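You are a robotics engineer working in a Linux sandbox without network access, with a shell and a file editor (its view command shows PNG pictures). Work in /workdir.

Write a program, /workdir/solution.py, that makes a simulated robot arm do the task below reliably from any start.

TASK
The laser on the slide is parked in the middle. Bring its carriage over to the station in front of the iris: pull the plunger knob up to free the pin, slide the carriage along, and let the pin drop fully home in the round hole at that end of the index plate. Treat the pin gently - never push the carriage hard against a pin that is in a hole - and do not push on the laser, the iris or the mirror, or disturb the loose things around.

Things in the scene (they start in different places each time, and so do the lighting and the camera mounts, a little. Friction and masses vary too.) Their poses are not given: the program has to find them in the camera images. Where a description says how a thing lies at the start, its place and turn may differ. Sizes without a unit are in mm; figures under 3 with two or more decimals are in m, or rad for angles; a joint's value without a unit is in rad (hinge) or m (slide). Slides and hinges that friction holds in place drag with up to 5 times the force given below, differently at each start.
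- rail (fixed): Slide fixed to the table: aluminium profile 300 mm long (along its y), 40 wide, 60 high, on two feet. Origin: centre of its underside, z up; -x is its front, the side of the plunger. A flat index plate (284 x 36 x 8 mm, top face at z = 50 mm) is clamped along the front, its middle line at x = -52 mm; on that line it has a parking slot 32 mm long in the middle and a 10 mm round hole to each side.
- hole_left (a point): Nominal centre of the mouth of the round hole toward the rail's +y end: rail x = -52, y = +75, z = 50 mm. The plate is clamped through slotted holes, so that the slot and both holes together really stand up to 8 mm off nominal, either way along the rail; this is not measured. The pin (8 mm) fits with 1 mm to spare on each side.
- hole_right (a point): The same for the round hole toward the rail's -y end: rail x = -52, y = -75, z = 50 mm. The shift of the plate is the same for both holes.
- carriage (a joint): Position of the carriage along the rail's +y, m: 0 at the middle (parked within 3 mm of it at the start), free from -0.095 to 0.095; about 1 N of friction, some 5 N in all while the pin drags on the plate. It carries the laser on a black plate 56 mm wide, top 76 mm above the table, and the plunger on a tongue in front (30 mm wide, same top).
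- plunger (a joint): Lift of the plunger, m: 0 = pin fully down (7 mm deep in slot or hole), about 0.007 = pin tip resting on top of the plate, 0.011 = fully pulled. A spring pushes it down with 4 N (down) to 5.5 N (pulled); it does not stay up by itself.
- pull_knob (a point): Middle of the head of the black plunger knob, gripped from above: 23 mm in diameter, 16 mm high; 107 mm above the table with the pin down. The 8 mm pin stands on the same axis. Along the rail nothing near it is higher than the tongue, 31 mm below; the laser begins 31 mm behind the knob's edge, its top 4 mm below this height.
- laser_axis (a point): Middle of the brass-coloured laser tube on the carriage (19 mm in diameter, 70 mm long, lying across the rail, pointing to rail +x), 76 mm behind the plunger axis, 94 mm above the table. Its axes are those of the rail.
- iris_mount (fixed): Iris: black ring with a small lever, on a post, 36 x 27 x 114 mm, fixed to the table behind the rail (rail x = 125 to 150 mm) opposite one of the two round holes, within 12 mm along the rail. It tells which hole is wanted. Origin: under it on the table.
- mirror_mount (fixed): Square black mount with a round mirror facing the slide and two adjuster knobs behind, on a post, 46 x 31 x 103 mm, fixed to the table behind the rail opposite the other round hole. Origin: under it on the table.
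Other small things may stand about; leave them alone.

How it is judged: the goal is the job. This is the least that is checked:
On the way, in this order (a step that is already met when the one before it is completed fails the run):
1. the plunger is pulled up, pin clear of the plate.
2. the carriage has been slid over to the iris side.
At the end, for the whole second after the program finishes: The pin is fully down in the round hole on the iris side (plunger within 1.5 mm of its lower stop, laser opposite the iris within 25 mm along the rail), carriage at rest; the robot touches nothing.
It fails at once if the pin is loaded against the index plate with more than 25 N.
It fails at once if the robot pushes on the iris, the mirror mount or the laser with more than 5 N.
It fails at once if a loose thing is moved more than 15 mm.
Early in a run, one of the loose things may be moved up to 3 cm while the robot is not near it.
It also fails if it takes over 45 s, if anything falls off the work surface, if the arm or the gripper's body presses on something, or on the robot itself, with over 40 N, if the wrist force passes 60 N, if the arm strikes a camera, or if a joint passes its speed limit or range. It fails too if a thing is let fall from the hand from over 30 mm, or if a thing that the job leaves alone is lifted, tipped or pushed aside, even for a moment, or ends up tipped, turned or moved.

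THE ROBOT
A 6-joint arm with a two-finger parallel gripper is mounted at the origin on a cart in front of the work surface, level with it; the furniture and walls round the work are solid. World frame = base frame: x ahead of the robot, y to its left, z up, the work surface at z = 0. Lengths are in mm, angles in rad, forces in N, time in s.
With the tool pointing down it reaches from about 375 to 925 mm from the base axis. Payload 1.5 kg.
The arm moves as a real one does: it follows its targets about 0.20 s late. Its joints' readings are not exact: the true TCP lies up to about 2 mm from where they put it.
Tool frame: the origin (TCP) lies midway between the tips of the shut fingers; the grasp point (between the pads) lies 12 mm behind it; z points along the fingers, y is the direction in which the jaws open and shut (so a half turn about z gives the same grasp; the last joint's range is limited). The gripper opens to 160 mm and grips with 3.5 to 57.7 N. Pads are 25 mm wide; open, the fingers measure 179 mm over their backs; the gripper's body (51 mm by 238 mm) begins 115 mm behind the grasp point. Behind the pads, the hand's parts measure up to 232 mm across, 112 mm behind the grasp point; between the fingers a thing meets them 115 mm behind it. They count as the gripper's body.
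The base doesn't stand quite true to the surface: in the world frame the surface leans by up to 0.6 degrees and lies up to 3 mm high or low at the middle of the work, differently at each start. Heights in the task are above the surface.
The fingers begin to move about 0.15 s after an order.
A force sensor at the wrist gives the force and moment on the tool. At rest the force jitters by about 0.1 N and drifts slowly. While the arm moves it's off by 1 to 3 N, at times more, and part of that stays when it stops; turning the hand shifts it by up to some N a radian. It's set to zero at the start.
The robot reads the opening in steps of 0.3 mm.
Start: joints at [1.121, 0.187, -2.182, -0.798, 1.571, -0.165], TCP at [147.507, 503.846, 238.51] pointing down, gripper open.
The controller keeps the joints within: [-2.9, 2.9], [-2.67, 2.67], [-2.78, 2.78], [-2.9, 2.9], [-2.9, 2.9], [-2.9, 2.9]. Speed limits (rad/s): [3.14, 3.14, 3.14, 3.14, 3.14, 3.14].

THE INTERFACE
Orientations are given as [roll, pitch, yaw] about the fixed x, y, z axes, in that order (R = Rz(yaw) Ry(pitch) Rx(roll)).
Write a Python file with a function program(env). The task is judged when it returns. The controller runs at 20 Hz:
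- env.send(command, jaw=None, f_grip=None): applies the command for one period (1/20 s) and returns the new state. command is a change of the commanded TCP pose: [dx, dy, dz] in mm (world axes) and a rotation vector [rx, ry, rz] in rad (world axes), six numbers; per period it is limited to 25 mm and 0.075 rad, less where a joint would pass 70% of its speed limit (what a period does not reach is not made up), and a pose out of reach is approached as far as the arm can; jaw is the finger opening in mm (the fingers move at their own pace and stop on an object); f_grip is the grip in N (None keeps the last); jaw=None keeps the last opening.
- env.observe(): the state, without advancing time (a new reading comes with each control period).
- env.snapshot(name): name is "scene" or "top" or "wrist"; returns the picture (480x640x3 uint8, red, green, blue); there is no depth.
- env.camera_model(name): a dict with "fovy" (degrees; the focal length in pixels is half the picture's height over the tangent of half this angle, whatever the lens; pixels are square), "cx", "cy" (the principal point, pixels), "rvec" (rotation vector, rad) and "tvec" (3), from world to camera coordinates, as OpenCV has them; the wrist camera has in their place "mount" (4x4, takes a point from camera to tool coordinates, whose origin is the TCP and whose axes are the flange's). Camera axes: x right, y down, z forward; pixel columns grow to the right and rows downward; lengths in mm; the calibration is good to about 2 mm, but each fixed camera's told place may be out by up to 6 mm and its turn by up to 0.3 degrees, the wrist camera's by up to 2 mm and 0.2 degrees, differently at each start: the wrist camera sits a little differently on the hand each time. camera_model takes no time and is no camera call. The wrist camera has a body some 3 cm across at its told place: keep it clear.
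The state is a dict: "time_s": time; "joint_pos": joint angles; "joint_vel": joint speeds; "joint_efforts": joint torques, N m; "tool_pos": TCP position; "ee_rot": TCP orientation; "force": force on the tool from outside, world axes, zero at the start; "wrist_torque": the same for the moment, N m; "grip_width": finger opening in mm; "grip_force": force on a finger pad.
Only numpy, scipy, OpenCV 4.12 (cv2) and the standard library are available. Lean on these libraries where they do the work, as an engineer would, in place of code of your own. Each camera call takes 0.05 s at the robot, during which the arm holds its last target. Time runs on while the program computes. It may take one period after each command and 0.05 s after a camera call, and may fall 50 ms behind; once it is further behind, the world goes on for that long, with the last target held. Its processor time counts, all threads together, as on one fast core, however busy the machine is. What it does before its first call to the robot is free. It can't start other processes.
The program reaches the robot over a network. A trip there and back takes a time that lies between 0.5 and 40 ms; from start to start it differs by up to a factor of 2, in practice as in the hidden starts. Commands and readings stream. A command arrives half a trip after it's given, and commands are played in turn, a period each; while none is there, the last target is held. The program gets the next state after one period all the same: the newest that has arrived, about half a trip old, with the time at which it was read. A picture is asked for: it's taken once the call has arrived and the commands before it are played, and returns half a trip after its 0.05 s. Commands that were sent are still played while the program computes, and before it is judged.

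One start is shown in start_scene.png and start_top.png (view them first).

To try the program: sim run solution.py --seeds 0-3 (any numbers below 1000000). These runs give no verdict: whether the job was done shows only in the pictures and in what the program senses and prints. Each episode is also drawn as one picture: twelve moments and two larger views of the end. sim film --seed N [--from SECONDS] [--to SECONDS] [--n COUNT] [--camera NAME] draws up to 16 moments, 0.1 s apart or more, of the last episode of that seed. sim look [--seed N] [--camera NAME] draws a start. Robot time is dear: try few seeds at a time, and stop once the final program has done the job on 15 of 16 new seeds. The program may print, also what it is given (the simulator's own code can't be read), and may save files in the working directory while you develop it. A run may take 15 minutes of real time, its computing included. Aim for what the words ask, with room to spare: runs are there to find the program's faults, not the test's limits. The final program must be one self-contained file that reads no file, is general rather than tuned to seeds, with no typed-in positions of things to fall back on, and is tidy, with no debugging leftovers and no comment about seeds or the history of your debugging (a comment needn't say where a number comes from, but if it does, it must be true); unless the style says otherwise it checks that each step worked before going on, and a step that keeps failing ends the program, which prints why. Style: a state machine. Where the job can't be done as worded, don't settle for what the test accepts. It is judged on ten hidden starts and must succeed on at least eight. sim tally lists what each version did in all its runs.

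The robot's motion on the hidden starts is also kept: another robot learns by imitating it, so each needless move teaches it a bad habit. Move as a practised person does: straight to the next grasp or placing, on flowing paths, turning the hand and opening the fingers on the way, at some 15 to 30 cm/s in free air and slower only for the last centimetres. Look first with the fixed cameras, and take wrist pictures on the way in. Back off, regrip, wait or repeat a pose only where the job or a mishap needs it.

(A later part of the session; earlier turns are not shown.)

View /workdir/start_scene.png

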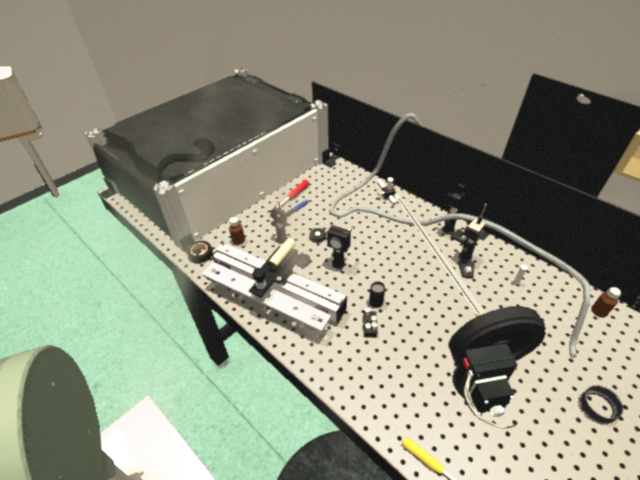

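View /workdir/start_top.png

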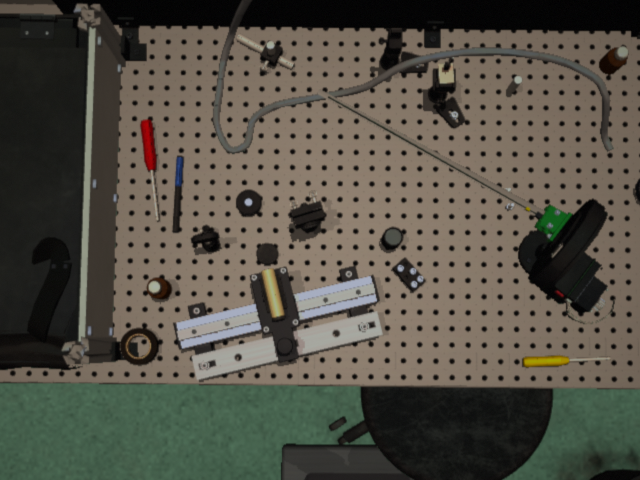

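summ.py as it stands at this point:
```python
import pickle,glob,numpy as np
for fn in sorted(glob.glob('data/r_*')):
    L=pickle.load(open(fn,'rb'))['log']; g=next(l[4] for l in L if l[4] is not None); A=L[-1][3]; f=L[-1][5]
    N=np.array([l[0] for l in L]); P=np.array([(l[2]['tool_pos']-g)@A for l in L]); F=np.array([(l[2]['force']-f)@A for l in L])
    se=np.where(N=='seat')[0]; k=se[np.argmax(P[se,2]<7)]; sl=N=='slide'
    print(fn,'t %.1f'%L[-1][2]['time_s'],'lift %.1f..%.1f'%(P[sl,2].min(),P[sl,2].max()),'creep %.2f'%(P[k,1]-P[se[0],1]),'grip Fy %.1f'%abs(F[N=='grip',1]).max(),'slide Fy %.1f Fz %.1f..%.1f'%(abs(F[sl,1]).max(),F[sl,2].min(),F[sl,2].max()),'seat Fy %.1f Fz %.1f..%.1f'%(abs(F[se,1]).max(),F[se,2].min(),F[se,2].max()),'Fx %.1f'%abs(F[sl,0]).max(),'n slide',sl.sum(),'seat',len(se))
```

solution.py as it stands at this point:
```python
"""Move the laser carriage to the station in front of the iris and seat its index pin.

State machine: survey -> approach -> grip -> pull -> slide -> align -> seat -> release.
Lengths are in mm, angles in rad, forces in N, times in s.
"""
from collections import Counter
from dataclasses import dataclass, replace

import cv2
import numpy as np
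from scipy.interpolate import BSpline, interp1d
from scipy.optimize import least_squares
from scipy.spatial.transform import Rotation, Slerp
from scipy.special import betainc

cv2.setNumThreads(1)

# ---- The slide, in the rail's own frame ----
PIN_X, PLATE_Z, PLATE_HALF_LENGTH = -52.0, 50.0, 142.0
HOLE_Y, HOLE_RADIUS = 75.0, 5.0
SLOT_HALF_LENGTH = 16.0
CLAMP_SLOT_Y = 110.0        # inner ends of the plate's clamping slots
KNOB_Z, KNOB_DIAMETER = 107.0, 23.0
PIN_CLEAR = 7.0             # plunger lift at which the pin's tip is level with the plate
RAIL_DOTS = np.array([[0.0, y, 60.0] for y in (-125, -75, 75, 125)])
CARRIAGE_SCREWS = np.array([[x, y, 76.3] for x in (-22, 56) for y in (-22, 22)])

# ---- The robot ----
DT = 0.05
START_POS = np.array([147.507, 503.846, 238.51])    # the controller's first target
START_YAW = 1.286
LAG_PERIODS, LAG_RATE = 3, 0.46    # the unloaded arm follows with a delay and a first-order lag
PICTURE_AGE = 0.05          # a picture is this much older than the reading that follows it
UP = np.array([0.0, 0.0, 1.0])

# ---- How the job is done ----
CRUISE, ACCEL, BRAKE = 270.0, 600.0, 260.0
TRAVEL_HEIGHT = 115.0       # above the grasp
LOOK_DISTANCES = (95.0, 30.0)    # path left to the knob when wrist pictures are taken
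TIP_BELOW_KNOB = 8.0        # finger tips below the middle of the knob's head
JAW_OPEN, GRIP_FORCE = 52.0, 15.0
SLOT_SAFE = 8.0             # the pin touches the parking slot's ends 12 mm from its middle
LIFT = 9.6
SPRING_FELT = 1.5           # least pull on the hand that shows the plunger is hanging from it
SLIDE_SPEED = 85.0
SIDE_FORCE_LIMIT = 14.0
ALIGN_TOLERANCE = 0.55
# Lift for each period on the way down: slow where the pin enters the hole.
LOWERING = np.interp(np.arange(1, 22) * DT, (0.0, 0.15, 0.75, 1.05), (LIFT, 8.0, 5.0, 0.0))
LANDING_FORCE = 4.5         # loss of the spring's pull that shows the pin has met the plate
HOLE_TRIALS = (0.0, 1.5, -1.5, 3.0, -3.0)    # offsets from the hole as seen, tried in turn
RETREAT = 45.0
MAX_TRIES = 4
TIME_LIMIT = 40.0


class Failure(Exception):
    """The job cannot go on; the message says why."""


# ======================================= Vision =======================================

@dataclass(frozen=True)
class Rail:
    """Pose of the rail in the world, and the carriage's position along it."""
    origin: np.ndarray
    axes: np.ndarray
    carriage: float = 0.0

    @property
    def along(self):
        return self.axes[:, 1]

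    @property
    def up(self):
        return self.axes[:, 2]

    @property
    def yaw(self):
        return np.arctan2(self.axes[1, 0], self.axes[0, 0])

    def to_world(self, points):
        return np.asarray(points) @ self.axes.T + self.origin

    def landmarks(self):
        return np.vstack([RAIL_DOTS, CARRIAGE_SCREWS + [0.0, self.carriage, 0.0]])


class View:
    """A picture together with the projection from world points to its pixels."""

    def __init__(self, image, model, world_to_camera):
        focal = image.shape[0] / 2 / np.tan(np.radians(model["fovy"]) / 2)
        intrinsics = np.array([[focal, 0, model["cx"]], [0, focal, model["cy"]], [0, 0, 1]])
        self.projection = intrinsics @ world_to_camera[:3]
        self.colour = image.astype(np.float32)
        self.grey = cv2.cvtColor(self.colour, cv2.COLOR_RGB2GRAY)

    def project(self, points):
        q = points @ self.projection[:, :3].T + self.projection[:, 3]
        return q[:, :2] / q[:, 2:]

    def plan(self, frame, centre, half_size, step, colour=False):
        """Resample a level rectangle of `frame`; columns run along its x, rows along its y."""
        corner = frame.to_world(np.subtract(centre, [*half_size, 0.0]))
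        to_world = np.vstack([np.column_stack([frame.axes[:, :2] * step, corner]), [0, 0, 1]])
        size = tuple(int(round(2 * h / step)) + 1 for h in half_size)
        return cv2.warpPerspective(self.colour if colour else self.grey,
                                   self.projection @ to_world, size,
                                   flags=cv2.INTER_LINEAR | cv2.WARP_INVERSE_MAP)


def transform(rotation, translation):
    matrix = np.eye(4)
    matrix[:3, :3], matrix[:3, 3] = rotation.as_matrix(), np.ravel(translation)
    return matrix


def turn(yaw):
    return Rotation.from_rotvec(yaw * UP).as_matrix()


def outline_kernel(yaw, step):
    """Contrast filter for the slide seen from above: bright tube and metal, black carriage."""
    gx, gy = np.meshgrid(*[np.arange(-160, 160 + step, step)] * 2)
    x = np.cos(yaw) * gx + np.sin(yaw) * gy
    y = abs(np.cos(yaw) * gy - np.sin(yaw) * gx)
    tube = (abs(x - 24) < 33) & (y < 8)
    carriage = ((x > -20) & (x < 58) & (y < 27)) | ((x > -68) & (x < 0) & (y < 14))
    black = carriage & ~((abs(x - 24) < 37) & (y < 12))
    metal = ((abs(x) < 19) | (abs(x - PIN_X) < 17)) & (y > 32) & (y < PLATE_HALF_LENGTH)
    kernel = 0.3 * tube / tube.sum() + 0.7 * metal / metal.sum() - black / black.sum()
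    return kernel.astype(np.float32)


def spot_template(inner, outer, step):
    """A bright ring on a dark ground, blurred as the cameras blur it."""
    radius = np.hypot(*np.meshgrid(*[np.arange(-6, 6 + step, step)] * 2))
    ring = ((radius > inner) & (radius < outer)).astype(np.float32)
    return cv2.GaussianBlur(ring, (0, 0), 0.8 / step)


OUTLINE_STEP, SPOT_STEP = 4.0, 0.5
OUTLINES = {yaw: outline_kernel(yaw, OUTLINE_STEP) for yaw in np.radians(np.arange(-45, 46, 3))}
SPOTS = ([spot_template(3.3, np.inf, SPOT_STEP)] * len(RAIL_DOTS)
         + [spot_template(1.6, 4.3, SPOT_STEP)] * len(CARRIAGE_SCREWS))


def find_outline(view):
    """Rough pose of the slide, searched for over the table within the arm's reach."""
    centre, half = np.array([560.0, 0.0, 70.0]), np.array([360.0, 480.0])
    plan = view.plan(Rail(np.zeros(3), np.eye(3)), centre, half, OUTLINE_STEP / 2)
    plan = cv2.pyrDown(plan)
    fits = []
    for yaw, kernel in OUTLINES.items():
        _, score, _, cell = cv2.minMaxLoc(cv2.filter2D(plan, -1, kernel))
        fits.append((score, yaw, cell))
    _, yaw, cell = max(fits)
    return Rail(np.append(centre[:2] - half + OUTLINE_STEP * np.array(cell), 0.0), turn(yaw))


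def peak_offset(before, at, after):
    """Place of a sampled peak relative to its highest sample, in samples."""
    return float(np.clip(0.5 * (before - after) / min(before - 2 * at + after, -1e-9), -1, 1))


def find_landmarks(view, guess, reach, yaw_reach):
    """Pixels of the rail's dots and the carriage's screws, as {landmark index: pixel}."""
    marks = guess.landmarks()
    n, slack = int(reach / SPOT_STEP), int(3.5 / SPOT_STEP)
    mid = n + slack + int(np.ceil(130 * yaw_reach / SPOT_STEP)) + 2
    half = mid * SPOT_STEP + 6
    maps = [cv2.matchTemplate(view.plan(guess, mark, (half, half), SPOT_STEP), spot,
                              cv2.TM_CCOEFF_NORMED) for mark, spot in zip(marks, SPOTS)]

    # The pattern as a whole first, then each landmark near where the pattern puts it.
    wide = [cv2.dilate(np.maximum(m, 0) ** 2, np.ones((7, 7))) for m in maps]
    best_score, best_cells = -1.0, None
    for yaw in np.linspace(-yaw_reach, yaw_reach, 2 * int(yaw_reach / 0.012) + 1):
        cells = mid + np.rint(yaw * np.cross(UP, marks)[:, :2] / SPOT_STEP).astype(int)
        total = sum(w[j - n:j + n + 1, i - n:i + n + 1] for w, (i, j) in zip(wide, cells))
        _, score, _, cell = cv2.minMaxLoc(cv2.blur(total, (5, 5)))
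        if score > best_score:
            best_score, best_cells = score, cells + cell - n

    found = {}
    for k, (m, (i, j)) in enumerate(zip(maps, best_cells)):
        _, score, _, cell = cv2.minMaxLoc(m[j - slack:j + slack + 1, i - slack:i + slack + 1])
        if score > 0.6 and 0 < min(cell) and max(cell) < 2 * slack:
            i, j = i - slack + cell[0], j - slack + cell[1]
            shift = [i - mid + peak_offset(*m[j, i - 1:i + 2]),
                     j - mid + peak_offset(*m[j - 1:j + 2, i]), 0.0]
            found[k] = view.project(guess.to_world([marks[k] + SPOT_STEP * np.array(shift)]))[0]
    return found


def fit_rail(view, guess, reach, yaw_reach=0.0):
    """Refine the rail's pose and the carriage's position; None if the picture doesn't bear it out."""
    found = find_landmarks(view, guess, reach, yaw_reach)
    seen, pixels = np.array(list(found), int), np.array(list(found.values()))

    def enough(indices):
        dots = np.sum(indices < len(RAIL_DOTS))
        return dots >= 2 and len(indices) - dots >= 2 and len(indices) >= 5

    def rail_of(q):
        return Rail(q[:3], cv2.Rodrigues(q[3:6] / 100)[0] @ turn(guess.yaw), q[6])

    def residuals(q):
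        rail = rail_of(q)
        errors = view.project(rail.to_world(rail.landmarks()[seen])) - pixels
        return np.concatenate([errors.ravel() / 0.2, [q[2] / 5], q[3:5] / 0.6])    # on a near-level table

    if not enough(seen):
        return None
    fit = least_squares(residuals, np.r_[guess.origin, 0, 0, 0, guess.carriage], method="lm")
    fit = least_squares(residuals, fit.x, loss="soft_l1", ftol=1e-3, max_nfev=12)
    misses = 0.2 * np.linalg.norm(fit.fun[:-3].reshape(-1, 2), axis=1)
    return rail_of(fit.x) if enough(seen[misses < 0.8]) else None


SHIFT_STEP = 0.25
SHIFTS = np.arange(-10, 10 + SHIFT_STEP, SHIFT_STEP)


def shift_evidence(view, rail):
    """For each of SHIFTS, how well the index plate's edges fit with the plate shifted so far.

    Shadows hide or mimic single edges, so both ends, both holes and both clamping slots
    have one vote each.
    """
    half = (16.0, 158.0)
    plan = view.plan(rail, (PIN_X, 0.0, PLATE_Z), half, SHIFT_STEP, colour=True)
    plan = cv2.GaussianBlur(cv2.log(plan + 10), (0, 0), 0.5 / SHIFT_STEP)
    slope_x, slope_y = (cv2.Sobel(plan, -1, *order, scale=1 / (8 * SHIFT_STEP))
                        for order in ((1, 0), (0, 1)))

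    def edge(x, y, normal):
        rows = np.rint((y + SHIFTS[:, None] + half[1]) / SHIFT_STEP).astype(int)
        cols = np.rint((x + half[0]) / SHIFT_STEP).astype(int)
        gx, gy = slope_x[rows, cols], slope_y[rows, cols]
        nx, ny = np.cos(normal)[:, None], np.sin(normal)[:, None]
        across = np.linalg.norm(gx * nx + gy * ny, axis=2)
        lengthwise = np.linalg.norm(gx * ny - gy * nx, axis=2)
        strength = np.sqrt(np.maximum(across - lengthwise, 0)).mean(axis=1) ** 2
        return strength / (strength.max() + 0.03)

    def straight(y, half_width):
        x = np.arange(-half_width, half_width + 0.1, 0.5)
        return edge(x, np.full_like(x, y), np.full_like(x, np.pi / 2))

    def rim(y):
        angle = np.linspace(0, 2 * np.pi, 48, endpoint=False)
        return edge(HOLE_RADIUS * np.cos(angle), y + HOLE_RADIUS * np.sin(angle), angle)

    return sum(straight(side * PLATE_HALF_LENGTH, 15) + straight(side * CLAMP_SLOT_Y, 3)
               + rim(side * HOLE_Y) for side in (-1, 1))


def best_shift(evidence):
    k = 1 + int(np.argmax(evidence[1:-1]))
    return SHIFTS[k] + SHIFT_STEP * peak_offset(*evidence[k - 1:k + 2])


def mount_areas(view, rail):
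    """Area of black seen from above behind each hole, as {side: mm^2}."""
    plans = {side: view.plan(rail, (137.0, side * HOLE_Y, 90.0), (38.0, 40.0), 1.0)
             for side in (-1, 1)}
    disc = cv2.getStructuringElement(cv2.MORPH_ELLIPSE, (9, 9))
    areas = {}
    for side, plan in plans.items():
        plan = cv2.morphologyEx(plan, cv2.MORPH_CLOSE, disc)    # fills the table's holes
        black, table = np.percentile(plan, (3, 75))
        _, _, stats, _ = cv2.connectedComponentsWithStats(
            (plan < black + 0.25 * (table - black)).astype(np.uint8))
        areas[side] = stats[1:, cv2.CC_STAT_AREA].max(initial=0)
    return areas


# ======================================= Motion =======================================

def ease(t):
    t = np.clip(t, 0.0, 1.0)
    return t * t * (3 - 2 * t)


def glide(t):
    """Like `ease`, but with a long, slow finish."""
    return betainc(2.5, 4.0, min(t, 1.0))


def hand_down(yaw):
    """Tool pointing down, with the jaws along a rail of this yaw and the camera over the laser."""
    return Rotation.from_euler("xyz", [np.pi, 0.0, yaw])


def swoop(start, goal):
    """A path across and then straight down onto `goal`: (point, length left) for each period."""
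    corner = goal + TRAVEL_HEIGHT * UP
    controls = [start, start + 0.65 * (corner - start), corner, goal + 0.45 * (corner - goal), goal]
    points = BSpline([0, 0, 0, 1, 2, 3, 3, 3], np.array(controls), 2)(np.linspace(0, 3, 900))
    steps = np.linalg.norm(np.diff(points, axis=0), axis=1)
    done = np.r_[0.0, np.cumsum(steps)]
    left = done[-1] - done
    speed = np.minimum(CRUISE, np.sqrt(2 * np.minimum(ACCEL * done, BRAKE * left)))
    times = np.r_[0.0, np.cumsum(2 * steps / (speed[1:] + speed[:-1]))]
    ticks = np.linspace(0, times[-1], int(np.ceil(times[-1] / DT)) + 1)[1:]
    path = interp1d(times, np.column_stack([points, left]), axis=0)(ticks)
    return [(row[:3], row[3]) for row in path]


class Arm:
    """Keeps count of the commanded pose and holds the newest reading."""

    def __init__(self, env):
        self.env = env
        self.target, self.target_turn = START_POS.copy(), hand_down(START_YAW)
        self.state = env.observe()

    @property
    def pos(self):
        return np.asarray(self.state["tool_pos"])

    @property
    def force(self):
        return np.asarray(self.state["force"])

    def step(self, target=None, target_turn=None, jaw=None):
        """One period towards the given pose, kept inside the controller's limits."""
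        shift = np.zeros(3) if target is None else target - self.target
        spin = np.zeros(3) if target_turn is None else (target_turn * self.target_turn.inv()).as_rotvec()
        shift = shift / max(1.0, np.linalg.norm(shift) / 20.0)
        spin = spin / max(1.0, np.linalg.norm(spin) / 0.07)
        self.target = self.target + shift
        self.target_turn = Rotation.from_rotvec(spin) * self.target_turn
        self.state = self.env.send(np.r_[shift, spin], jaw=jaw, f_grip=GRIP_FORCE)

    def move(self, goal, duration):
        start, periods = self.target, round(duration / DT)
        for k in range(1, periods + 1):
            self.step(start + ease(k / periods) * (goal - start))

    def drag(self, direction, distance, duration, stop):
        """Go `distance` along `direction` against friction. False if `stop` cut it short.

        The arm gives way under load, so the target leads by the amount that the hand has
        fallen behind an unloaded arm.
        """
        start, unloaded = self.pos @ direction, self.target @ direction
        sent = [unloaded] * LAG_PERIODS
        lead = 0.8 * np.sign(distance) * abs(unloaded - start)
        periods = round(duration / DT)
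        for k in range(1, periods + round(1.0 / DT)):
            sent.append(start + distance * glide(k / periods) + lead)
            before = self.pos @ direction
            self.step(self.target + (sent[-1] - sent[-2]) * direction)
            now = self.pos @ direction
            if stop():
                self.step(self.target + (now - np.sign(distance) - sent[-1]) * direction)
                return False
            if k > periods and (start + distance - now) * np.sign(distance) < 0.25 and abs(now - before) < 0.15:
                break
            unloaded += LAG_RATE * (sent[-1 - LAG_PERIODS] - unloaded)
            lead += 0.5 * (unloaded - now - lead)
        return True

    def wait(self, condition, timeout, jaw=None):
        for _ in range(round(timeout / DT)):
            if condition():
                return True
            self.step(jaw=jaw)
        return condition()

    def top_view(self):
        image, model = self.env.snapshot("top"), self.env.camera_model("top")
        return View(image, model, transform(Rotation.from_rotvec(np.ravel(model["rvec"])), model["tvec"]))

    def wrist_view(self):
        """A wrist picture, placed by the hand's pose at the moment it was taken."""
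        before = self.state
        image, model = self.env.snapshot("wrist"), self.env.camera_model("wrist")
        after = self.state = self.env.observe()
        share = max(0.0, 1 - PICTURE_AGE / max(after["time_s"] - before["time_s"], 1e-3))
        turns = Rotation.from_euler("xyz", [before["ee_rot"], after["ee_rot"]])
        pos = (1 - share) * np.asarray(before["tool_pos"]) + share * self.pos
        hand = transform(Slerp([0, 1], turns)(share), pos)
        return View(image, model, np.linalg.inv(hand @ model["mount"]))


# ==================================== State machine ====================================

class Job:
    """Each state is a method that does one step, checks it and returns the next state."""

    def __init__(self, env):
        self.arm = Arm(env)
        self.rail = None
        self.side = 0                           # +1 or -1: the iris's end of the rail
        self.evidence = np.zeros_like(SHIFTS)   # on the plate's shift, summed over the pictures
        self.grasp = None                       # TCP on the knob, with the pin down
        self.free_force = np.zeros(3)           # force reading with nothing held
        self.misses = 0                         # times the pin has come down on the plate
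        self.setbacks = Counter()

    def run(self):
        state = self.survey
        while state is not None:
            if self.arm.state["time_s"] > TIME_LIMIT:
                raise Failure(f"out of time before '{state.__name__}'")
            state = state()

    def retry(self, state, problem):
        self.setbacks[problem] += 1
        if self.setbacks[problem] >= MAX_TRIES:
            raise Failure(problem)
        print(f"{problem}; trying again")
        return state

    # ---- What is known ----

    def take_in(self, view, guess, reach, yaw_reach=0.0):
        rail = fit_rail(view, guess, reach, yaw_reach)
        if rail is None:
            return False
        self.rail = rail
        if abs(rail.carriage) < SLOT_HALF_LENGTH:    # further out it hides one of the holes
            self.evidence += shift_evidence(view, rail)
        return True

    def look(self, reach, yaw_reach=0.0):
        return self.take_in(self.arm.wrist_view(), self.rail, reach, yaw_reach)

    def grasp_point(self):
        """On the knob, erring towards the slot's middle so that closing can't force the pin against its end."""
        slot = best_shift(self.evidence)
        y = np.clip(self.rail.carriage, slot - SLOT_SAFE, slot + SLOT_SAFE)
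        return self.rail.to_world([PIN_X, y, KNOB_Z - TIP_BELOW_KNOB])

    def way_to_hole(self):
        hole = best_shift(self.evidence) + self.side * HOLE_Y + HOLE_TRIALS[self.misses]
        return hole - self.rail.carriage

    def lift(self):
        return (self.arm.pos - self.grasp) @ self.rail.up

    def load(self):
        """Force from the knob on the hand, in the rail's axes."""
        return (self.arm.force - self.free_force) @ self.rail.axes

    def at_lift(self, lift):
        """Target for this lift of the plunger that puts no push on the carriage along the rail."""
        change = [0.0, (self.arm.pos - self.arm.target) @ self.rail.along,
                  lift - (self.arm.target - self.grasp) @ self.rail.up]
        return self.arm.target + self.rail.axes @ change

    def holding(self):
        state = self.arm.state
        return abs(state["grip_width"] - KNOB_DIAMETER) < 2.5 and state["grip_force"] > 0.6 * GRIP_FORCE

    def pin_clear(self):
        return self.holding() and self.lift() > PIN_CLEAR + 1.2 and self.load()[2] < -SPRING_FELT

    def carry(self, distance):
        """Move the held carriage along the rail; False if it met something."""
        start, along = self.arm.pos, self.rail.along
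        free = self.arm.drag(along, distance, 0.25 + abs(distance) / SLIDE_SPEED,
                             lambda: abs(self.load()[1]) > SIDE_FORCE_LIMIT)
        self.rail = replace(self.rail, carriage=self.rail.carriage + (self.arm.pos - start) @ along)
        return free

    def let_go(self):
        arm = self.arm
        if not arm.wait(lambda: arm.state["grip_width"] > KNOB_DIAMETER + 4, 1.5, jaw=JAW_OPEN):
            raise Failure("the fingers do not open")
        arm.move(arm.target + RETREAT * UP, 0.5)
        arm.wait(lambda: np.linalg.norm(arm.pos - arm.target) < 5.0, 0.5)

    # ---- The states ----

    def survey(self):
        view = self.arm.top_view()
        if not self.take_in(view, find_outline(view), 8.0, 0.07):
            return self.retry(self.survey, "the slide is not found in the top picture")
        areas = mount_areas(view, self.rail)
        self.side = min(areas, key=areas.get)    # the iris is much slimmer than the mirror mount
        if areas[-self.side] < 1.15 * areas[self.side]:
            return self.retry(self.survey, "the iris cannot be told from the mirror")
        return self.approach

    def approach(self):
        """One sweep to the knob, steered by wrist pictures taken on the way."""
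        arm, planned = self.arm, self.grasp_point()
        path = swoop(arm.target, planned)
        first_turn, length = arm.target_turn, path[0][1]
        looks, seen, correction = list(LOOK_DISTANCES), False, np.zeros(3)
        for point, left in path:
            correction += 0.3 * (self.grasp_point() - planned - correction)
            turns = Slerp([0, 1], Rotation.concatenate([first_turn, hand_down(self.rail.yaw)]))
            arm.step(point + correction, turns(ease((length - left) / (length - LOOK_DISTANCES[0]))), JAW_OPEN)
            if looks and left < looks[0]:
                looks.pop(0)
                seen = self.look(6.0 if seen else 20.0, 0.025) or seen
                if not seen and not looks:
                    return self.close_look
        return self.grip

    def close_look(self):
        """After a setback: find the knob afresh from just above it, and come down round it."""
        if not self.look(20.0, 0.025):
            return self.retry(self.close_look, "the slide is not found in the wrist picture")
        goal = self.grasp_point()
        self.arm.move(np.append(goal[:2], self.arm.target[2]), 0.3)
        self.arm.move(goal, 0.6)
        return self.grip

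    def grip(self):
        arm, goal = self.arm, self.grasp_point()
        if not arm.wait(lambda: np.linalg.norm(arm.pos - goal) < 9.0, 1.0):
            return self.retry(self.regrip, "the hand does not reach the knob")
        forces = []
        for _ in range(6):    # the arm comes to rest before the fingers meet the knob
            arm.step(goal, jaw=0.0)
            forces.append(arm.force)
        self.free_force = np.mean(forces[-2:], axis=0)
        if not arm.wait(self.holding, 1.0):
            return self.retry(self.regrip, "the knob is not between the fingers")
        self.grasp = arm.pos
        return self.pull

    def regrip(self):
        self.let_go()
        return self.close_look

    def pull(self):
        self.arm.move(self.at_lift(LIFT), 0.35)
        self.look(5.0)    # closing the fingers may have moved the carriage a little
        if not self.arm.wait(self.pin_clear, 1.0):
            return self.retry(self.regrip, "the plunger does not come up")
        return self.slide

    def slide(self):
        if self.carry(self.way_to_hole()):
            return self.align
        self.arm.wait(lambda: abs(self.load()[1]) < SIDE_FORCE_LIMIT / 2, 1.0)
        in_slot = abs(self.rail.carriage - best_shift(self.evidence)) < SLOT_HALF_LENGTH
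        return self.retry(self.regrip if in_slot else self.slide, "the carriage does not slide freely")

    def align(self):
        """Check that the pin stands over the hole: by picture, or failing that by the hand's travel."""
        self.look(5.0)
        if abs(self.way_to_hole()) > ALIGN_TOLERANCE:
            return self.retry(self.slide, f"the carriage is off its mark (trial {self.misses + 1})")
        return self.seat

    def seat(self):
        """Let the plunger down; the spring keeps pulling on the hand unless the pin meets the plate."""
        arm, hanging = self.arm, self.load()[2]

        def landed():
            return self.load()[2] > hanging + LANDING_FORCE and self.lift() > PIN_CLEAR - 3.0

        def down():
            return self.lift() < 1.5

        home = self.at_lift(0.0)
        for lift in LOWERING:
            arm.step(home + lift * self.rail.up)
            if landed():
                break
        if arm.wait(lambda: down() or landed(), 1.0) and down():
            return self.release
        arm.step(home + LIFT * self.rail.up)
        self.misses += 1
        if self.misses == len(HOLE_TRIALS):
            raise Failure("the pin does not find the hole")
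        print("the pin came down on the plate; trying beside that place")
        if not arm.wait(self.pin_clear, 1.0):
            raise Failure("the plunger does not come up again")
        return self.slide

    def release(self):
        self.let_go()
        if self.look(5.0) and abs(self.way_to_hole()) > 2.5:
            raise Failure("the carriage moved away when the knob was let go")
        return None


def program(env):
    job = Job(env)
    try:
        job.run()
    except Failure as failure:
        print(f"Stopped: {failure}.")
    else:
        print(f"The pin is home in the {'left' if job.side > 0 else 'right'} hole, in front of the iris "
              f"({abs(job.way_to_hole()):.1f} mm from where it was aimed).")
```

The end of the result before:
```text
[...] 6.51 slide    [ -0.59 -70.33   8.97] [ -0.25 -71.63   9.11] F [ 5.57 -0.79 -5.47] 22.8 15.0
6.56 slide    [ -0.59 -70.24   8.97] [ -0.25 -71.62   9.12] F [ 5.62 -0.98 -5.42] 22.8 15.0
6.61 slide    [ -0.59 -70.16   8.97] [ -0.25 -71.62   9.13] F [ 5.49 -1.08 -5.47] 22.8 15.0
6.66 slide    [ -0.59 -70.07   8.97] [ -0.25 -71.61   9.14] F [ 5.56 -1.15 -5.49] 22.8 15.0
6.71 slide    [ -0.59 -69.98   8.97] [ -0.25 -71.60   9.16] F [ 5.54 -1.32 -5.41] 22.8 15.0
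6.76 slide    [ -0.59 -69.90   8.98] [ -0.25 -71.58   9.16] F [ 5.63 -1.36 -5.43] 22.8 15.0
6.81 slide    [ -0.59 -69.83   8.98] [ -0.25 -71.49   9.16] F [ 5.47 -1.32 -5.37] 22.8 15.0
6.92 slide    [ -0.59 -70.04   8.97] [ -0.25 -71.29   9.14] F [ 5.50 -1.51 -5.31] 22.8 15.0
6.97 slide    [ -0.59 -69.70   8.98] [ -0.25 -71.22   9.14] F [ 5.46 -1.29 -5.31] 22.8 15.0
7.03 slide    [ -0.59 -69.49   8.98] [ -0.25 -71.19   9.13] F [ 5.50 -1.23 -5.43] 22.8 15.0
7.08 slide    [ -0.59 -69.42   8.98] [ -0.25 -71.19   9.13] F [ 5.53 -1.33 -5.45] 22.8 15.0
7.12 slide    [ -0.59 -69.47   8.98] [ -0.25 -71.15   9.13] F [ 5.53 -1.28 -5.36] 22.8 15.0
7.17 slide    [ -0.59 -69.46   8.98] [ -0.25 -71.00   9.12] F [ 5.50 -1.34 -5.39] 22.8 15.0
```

```bash
cd /workdir; cat > g.py <<'E'
import pickle,glob,numpy as np
from scipy.optimize import least_squares
np.set_printoptions(precision=2,suppress=True,linewidth=220)
def model(u,q):
    d=np.interp(np.arange(len(u))-q[0],np.arange(len(u)),u); y=np.zeros(len(u)); x=u[0]
    for i in range(len(u)): x+=q[1]*(d[i]-x); y[i]=x
    return y
for fn in sorted(glob.glob('data/r_*')):
    L=pickle.load(open(fn,'rb'))['log']; i=[l[0] for l in L].index('slide'); A=L[i][3][:,1]; j=i
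    while L[j+1][2]['time_s']-L[j][2]['time_s']<0.08: j+=1
    L=L[i-1:j+1]; u=np.array([l[1]@A for l in L]); y=np.array([l[2]['tool_pos']@A for l in L]); u-=y[0]; y-=y[0]
    print(fn); print(u); print(y); print(model(u,[3,.46])-y)
    r=least_squares(lambda q:(model(u,q)-y-q[2])[9:],[2.8,.45,-2]); print(r.x,r.fun)
E
python3 g.py
```

```text
data/r_513_92.pkl
[ -0.21  -0.6   -2.37  -5.59 -10.08 -15.64 -22.24 -29.79 -37.12 -43.45 -49.23 -54.36 -58.7  -62.29 -65.13 -67.2  -68.63 -69.55 -70.09 -70.38 -70.54 -70.64 -70.72 -70.79 -70.85 -70.89 -70.92 -70.94 -70.96]
[  0.     0.     0.    -0.    -0.05  -0.15  -0.4   -2.91  -7.76 -13.08 -19.35 -26.13 -32.55 -38.58 -44.2  -49.17 -53.42 -56.97 -59.78 -61.93 -63.48 -64.54 -65.23 -65.67 -65.94 -66.12 -66.24 -66.33 -66.39]
[-0.21 -0.21 -0.21 -0.21 -0.34 -1.14 -2.88 -3.49 -2.89 -2.9  -2.99 -3.   -3.18 -3.36 -3.46 -3.57 -3.71 -3.84 -3.97 -4.07 -4.15 -4.22 -4.28 -4.31 -4.34 -4.36 -4.38 -4.4  -4.41]
[ 2.75  0.45 -4.35] [ 0.1  -0.04  0.04 -0.03 -0.09 -0.04 -0.    0.    0.02  0.03  0.04  0.05  0.04  0.03  0.01 -0.   -0.02 -0.04 -0.05 -0.06]
data/r_526_83.pkl
[ -0.04  -0.46  -2.22  -5.47 -10.05 -15.79 -22.64 -30.56 -38.34 -45.24 -51.63 -57.45 -62.47 -66.73 -70.21 -72.87 -74.84 -76.21 -77.08 -77.57 -77.84 -78.   -78.1  -78.18 -78.25 -78.31 -78.35 -78.39 -78.41 -78.43]
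[  0.    -0.     0.     0.    -0.02  -0.12  -0.37  -2.92  -7.84 -13.36 -19.87 -27.06 -33.99 -40.59 -46.84 -52.43 -57.33 -61.54 -64.99 -67.7  -69.75 -71.23 -72.23 -72.88 -73.29 -73.55 -73.72 -73.84 -73.92 -73.99]
[-0.04 -0.04 -0.04 -0.04 -0.21 -1.03 -2.76 -3.4  -2.83 -2.82 -2.92 -2.89 -2.99 -3.13 -3.2  -3.33 -3.48 -3.59 -3.7  -3.82 -3.93 -4.01 -4.08 -4.14 -4.18 -4.21 -4.23 -4.25 -4.27 -4.28]
[ 2.79  0.46 -4.23] [ 0.13 -0.06  0.01 -0.02 -0.07 -0.02 -0.01 -0.02  0.01  0.04  0.04  0.04  0.04  0.04  0.02  0.01 -0.01 -0.02 -0.04 -0.05 -0.06]
data/r_529_84.pkl
[ -1.19  -1.37  -3.2   -6.42 -10.91 -16.47 -23.14 -30.68 -37.99 -44.7  -51.01 -56.76 -61.7  -65.83 -69.17 -71.72 -73.53 -74.61 -75.07 -75.14 -74.95 -74.66 -74.42 -74.25 -74.13]
[  0.     0.     0.     0.    -0.01  -0.09  -0.69  -3.57  -8.1  -13.31 -19.48 -26.3  -33.05 -39.54 -45.71 -51.34 -56.53 -61.15 -64.92 -67.99 -70.25 -71.66 -72.5  -72.84 -72.87]
[-1.19 -1.2  -1.2  -1.2  -1.27 -2.07 -3.43 -3.68 -3.39 -3.54 -3.72 -3.71 -3.72 -3.78 -3.79 -3.77 -3.51 -3.09 -2.76 -2.38 -2.07 -1.92 -1.8  -1.76 -1.76]
[ 3.32  0.45 -1.57] [-0.16  0.01  0.19  0.18  0.05 -0.07 -0.24 -0.21 -0.04  0.03  0.15  0.2   0.11  0.04 -0.06 -0.17]
```

```bash
cd /workdir; python3 - <<'E'
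s=open('solution.py').read()
def between(a,b,new):
    global s
    i=s.index(a); j=s.index(b,i); s=s[:i]+new+s[j:]
between("    def drag(","    def wait(",'''    def drag(self, direction, distance, duration, stop):
        """Go `distance` along `direction` against friction. False if `stop` cut it short.

        The arm gives way under load, so the target leads by the amount that the hand has fallen
        behind an unloaded arm, less the part that goes with speed and will be gone at the end.
        """
        start, unloaded = self.pos @ direction, self.target @ direction
        sent, sliding = [unloaded] * LAG_PERIODS, []
        lead = np.sign(distance) * abs(unloaded - start)
        periods = round(duration / DT)
        for k in range(1, periods + round(1.0 / DT)):
            sent.append(start + distance * glide(k / periods) + lead)
            before = self.pos @ direction
            self.step(self.target + (sent[-1] - sent[-2]) * direction)
            now = self.pos @ direction
            if stop():
                self.step(self.target + (now - np.sign(distance) - sent[-1]) * direction)
                return False
            if k > periods and (start + distance - now) * np.sign(distance) < 0.2 and abs(now - before) < 0.2:
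                break
            pace = LAG_RATE * (sent[-1 - LAG_PERIODS] - unloaded)
            unloaded += pace
            behind = unloaded - now
            if abs(now - start) > 10.0:
                sliding.append((pace, behind))
            if len(sliding) > 2:
                (spread, joint), _ = np.cov(np.transpose(sliding))
                behind -= pace * joint / (spread + 0.1)
            lead += 0.6 * (behind - lead)
        return True

''')
open('solution.py','w').write(s)
E
cat > h.py <<'E'
from solution import *
class E:
    def __init__(s,delay,d0,pre,rate): s.u=[0.]*6; s.x=0; s.y=pre; s.delay=delay; s.d0=d0; s.r=rate; s.n=0
    def observe(s): return dict(tool_pos=START_POS+[0,s.y,0])
    def send(s,c,**k):
        s.u.append(s.u[-1]+c[1]); s.n+=1; s.x+=s.r*(np.interp(len(s.u)-1-s.delay,range(len(s.u)),s.u)-s.x); s.y=np.clip(s.y,s.x-s.d0,s.x+s.d0); return s.observe()
for D,pre in((75,0),(66,.9),(84,-.9),(1.5,0),(.6,.9)):
  for delay in(2.5,2.75,3,3.3,3.7):
    o=[]
    for d0 in(1,2.5,4.5):
        e=E(delay,d0,pre,.45); a=Arm(e); a.drag(np.array([0,1.,0]),D,.25+D/SLIDE_SPEED,lambda:False); n=e.n; a.step(); o.append('%5.2f(%d)'%(e.y-pre-D,n))
    print(D,delay,*o)
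E
python3 h.py
```

```text
75 2.5  0.17(27)  0.24(26)  0.22(26)
75 2.75  0.09(26)  0.09(26)  0.08(26)
75 3 -0.05(26) -0.05(26) -0.05(26)
75 3.3 -0.02(26) -0.03(26) -0.02(26)
75 3.7  0.03(27)  0.02(26) -0.01(26)
66 2.5  0.18(25)  0.25(25)  0.24(25)
66 2.75  0.08(25)  0.12(25)  0.11(25)
66 3 -0.06(24) -0.06(24) -0.06(24)
66 3.3 -0.01(24)  0.02(25) -0.01(24)
66 3.7  0.05(25)  0.11(24)  0.06(24)
84 2.5  0.14(28)  0.14(28)  0.21(28)
84 2.75  0.05(28)  0.09(28)  0.08(28)
84 3 -0.04(28) -0.04(28) -0.04(28)
84 3.3 -0.02(28) -0.02(28) -0.02(28)
84 3.7  0.00(28) -0.01(28) -0.02(28)
1.5 2.5 -0.12(14) -0.15(19) -0.35(24)
1.5 2.75 -0.12(13) -0.11(19) -0.35(24)
1.5 3 -0.08(13) -0.07(19) -0.37(24)
1.5 3.3 -0.05(13) -0.03(19) -0.42(24)
1.5 3.7 -0.03(13)  0.00(19) -0.51(24)
0.6 2.5 -0.14(20) -0.60(24) -0.60(24)
0.6 2.75 -0.09(21) -0.60(24) -0.60(24)
0.6 3 -0.08(21) -0.60(24) -0.60(24)
0.6 3.3 -0.09(21) -0.60(24) -0.60(24)
0.6 3.7 -0.10(21) -0.60(24) -0.60(24)
```

```bash
cd /workdir; cat solution.py wrap.py > dev.py; rm data/r_*; sim run dev.py --seeds 1003,1007 | grep -v -E 'survey|approach|drawn'; python3 summ.py
```

```text
seed 1003: ran (9.23 s, 0.08 s of it while the program computed)
  peaks (forces smoothed over 0.04 s; joint_speed as a share of its limit): {'wrist_N': 9.86, 'joint_speed': 0.22}
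  printed:
    4.14 pull True [5.268e+02 8.360e+01 4.000e-01] yaw 0.1513 c 2.75 s 3.56 (3.62) gap -74.19
    5.56 align True [5.265e+02 8.370e+01 4.000e-01] yaw 0.1510 c -71.02 s 3.56 (-9.75) gap -0.42
    7.67 release True [5.265e+02 8.390e+01 2.000e-01] yaw 0.1511 c -71.18 s 3.56 (-9.75) gap -0.26
    done side -1
    7.93 after True [5.266e+02 8.390e+01 4.000e-01] yaw 0.1510 c -71.14 s 3.56 (-9.75) gap -0.29
seed 1007: ran (9.6 s, 0.08 s of it while the program computed)
  peaks (forces smoothed over 0.04 s; joint_speed as a share of its limit): {'wrist_N': 8.69, 'joint_speed': 0.22}
  printed:
    4.24 pull True [529.3  84.8  -1.4] yaw 0.2520 c -0.21 s 2.53 (2.67) gap -72.27
    5.86 align True [529.5  85.   -1.3] yaw 0.2515 c -72.40 s 2.53 (-9.75) gap -0.08
    8.03 release True [529.2  84.9  -2.3] yaw 0.2520 c -72.90 s 2.53 (-9.75) gap 0.42
    done side -1
    8.29 after True [529.3  84.8  -2. ] yaw 0.2516 c -72.92 s 2.53 (-9.75) gap 0.45
2 run
data/r_526_83.pkl t 7.9 lift 9.2..9.7 creep 0.14 grip Fy 0.4 slide Fy 7.0 Fz -5.8..-4.3 seat Fy 4.0 Fz -5.1..-3.2 Fx 5.6 n slide 25 seat 24
data/r_529_84.pkl t 8.2 lift 8.9..9.4 creep 0.02 grip Fy 3.2 slide Fy 5.1 Fz -6.2..-4.1 seat Fy 2.1 Fz -5.5..-3.6 Fx 5.5 n slide 29 seat 24
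```

```bash
cd /workdir; sim run solution.py --seeds 2000-2015 | grep -v -E 'printed:|drawn'; ls -t pics | head -3; sim tally | tail -8
```

```text
seed 2000: ran (9.04 s, 0.09 s of it while the program computed)
  peaks (forces smoothed over 0.04 s; joint_speed as a share of its limit): {'wrist_N': 10.47, 'joint_speed': 0.25}
    The pin is home in the left hole, in front of the iris (0.1 mm from where it was aimed).
seed 2001: ran (9.13 s, 0.09 s of it while the program computed)
  peaks (forces smoothed over 0.04 s; joint_speed as a share of its limit): {'wrist_N': 8.57, 'joint_speed': 0.23}
    The pin is home in the left hole, in front of the iris (0.2 mm from where it was aimed).
seed 2002: ran (9.13 s, 0.08 s of it while the program computed)
  peaks (forces smoothed over 0.04 s; joint_speed as a share of its limit): {'wrist_N': 10.54, 'joint_speed': 0.23}
    The pin is home in the right hole, in front of the iris (0.1 mm from where it was aimed).
seed 2003: ran (8.85 s, 0.1 s of it while the program computed)
  peaks (forces smoothed over 0.04 s; joint_speed as a share of its limit): {'wrist_N': 8.85, 'joint_speed': 0.26}
    The pin is home in the left hole, in front of the iris (0.3 mm from where it was aimed).
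seed 2004: ran (9.18 s, 0.08 s of it while the program computed)
  peaks (forces smoothed over 0.04 s; joint_speed as a share of its limit): {'wrist_N': 9.27, 'joint_speed': 0.24}
    The pin is home in the right hole, in front of the iris (0.3 mm from where it was aimed).
seed 2005: ran (9.22 s, 0.08 s of it while the program computed)
  peaks (forces smoothed over 0.04 s; joint_speed as a share of its limit): {'wrist_N': 8.79, 'joint_speed': 0.25}
    The pin is home in the left hole, in front of the iris (0.0 mm from where it was aimed).
seed 2006: ran (9.11 s, 0.08 s of it while the program computed)
  peaks (forces smoothed over 0.04 s; joint_speed as a share of its limit): {'wrist_N': 9.37, 'joint_speed': 0.26}
    The pin is home in the right hole, in front of the iris (0.1 mm from where it was aimed).
seed 2007: ran (8.67 s, 0.09 s of it while the program computed)
  peaks (forces smoothed over 0.04 s; joint_speed as a share of its limit): {'wrist_N': 9.74, 'joint_speed': 0.24}
    The pin is home in the right hole, in front of the iris (0.2 mm from where it was aimed).
seed 2008: ran (8.92 s, 0.09 s of it while the program computed)
  peaks (forces smoothed over 0.04 s; joint_speed as a share of its limit): {'wrist_N': 10.13, 'joint_speed': 0.21}
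    The pin is home in the right hole, in front of the iris (0.1 mm from where it was aimed).
seed 2009: ran (8.72 s, 0.08 s of it while the program computed)
  peaks (forces smoothed over 0.04 s; joint_speed as a share of its limit): {'wrist_N': 9.74, 'joint_speed': 0.23}
    The pin is home in the right hole, in front of the iris (0.3 mm from where it was aimed).
seed 2010: ran (8.62 s, 0.09 s of it while the program computed)
  peaks (forces smoothed over 0.04 s; joint_speed as a share of its limit): {'wrist_N': 9.1, 'joint_speed': 0.27}
    The pin is home in the right hole, in front of the iris (0.0 mm from where it was aimed).
seed 2011: ran (9.01 s, 0.07 s of it while the program computed)
  peaks (forces smoothed over 0.04 s; joint_speed as a share of its limit): {'wrist_N': 8.97, 'joint_speed': 0.21}
    The pin is home in the right hole, in front of the iris (0.0 mm from where it was aimed).
seed 2012: ran (9.02 s, 0.07 s of it while the program computed)
  peaks (forces smoothed over 0.04 s; joint_speed as a share of its limit): {'wrist_N': 9.57, 'joint_speed': 0.25}
    The pin is home in the left hole, in front of the iris (0.0 mm from where it was aimed).
seed 2013: ran (9.17 s, 0.09 s of it while the program computed)
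  peaks (forces smoothed over 0.04 s; joint_speed as a share of its limit): {'wrist_N': 10.58, 'joint_speed': 0.22}
    The pin is home in the left hole, in front of the iris (0.1 mm from where it was aimed).
seed 2014: ran (9.12 s, 0.09 s of it while the program computed)
  peaks (forces smoothed over 0.04 s; joint_speed as a share of its limit): {'wrist_N': 9.84, 'joint_speed': 0.23}
    The pin is home in the left hole, in front of the iris (0.1 mm from where it was aimed).
seed 2015: ran (9.17 s, 0.08 s of it while the program computed)
  peaks (forces smoothed over 0.04 s; joint_speed as a share of its limit): {'wrist_N': 8.66, 'joint_speed': 0.23}
    The pin is home in the left hole, in front of the iris (0.2 mm from where it was aimed).
16 run
film_42_2015.png
film_42_2014.png
film_42_2013.png
version 5, dev.py: 1 runs, on seeds 2; peak wrist force 25 N, highest fall 0 mm, largest shift of a thing to be left alone 0 mm
version 6, dev.py: 2 runs, on seeds 2-3; peak wrist force 11 N, highest fall 0 mm, largest shift of a thing to be left alone 0 mm
version 7, dev.py: 1 runs, on seeds 164; peak wrist force 9 N, highest fall 0 mm, largest shift of a thing to be left alone 0 mm
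version 8, solution.py: 8 runs, on seeds 1000-1007; peak wrist force 10 N, highest fall 0 mm, largest shift of a thing to be left alone 0 mm
version 9, dev.py: 2 runs, on seeds 1003,1007; peak wrist force 10 N, highest fall 0 mm, largest shift of a thing to be left alone 0 mm
version 10, dev.py: 3 runs, on seeds 1003,1005,1007; peak wrist force 10 N, highest fall 0 mm, largest shift of a thing to be left alone 0 mm
version 11, dev.py: 2 runs, on seeds 1003,1007; peak wrist force 10 N, highest fall 0 mm, largest shift of a thing to be left alone 0 mm
version 12, solution.py as it stands: 16 runs, on seeds 2000-2015; peak wrist force 11 N, highest fall 0 mm, largest shift of a thing to be left alone 0 mm
```

```bash
cd /workdir; python3 -c "
import cv2,numpy as np
o=[cv2.resize(cv2.imread(f'pics/film_42_{s}.png')[675:1000,60:560],None,fx=0.96,fy=0.96) for s in range(2000,2016)]
cv2.imwrite('m.png',np.vstack([np.hstack(o[i:i+4]) for i in range(0,16,4)]))"; grep -n -i -E 'seed|debug|open\(|pickle' solution.py; sed -n 1,62p solution.py
```

View /workdir/m.png

```text
"""Move the laser carriage to the station in front of the iris and seat its index pin.

State machine: survey -> approach -> grip -> pull -> slide -> align -> seat -> release.
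Lengths are in mm, angles in rad, forces in N, times in s.
"""
from collections import Counter
from dataclasses import dataclass, replace

import cv2
import numpy as np
from scipy.interpolate import BSpline, interp1d
from scipy.optimize import least_squares
from scipy.spatial.transform import Rotation, Slerp
from scipy.special import betainc

cv2.setNumThreads(1)

# ---- The slide, in the rail's own frame ----
PIN_X, PLATE_Z, PLATE_HALF_LENGTH = -52.0, 50.0, 142.0
HOLE_Y, HOLE_RADIUS = 75.0, 5.0
SLOT_HALF_LENGTH = 16.0
CLAMP_SLOT_Y = 110.0        # inner ends of the plate's clamping slots
KNOB_Z, KNOB_DIAMETER = 107.0, 23.0
PIN_CLEAR = 7.0             # plunger lift at which the pin's tip is level with the plate
RAIL_DOTS = np.array([[0.0, y, 60.0] for y in (-125, -75, 75, 125)])
CARRIAGE_SCREWS = np.array([[x, y, 76.3] for x in (-22, 56) for y in (-22, 22)])

# ---- The robot ----
DT = 0.05
START_POS = np.array([147.507, 503.846, 238.51])    # the controller's first target
START_YAW = 1.286
LAG_PERIODS, LAG_RATE = 3, 0.46    # the unloaded arm follows with a delay and a first-order lag
PICTURE_AGE = 0.05          # a picture is this much older than the reading that follows it
UP = np.array([0.0, 0.0, 1.0])

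# ---- How the job is done ----
CRUISE, ACCEL, BRAKE = 270.0, 600.0, 260.0
TRAVEL_HEIGHT = 115.0       # above the grasp
LOOK_DISTANCES = (95.0, 30.0)    # path left to the knob when wrist pictures are taken
TIP_BELOW_KNOB = 8.0        # finger tips below the middle of the knob's head
JAW_OPEN, GRIP_FORCE = 52.0, 15.0
SLOT_SAFE = 8.0             # the pin touches the parking slot's ends 12 mm from its middle
LIFT = 9.6
SPRING_FELT = 1.5           # least pull on the hand that shows the plunger is hanging from it
SLIDE_SPEED = 85.0
SIDE_FORCE_LIMIT = 14.0
ALIGN_TOLERANCE = 0.55
# Lift for each period on the way down: slow where the pin enters the hole.
LOWERING = np.interp(np.arange(1, 22) * DT, (0.0, 0.15, 0.75, 1.05), (LIFT, 8.0, 5.0, 0.0))
LANDING_FORCE = 4.5         # loss of the spring's pull that shows the pin has met the plate
HOLE_TRIALS = (0.0, 1.5, -1.5, 3.0, -3.0)    # offsets from the hole as seen, tried in turn
RETREAT = 45.0
MAX_TRIES = 4
TIME_LIMIT = 40.0


class Failure(Exception):
    """The job cannot go on; the message says why."""


# ======================================= Vision =======================================
```

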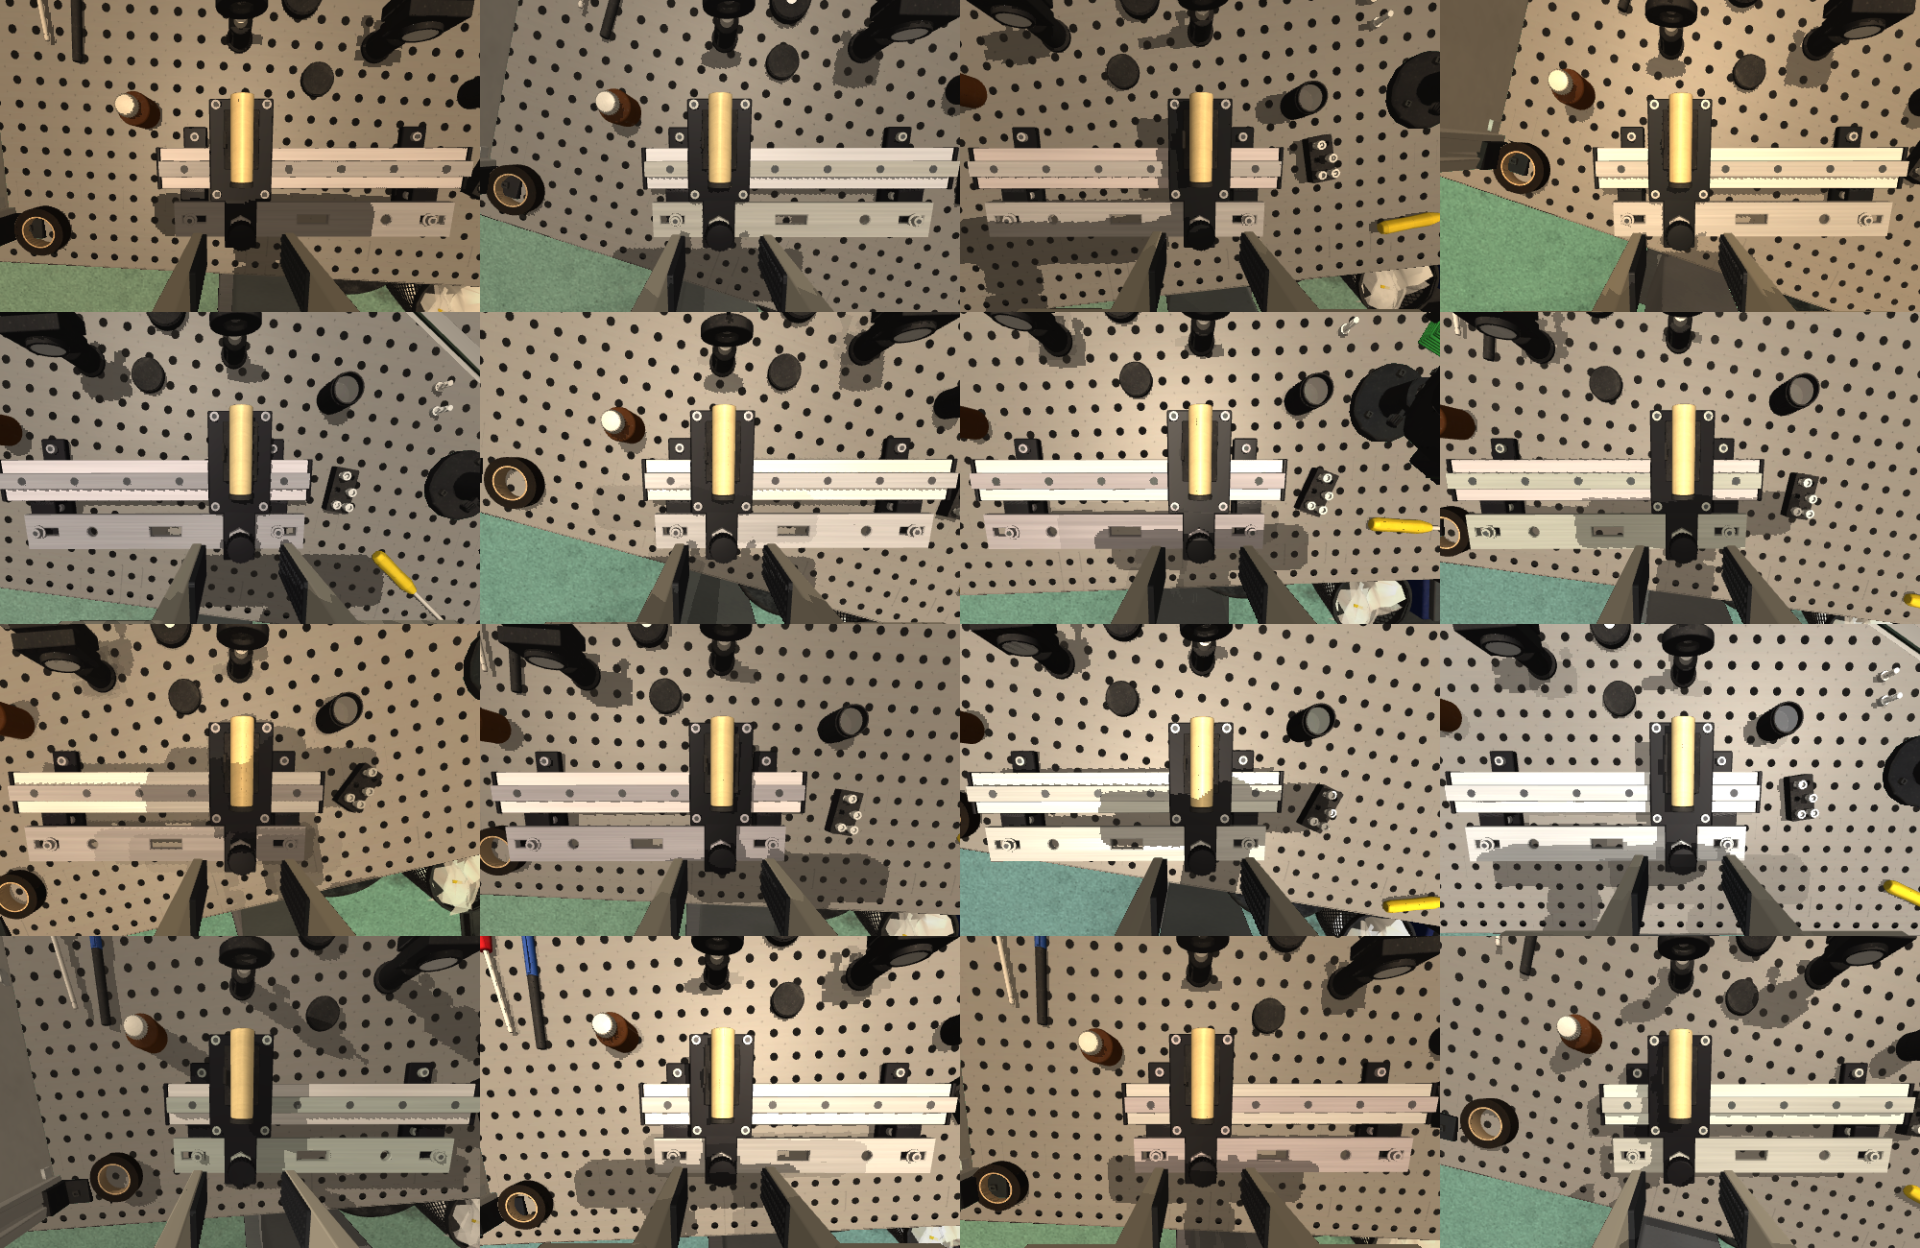

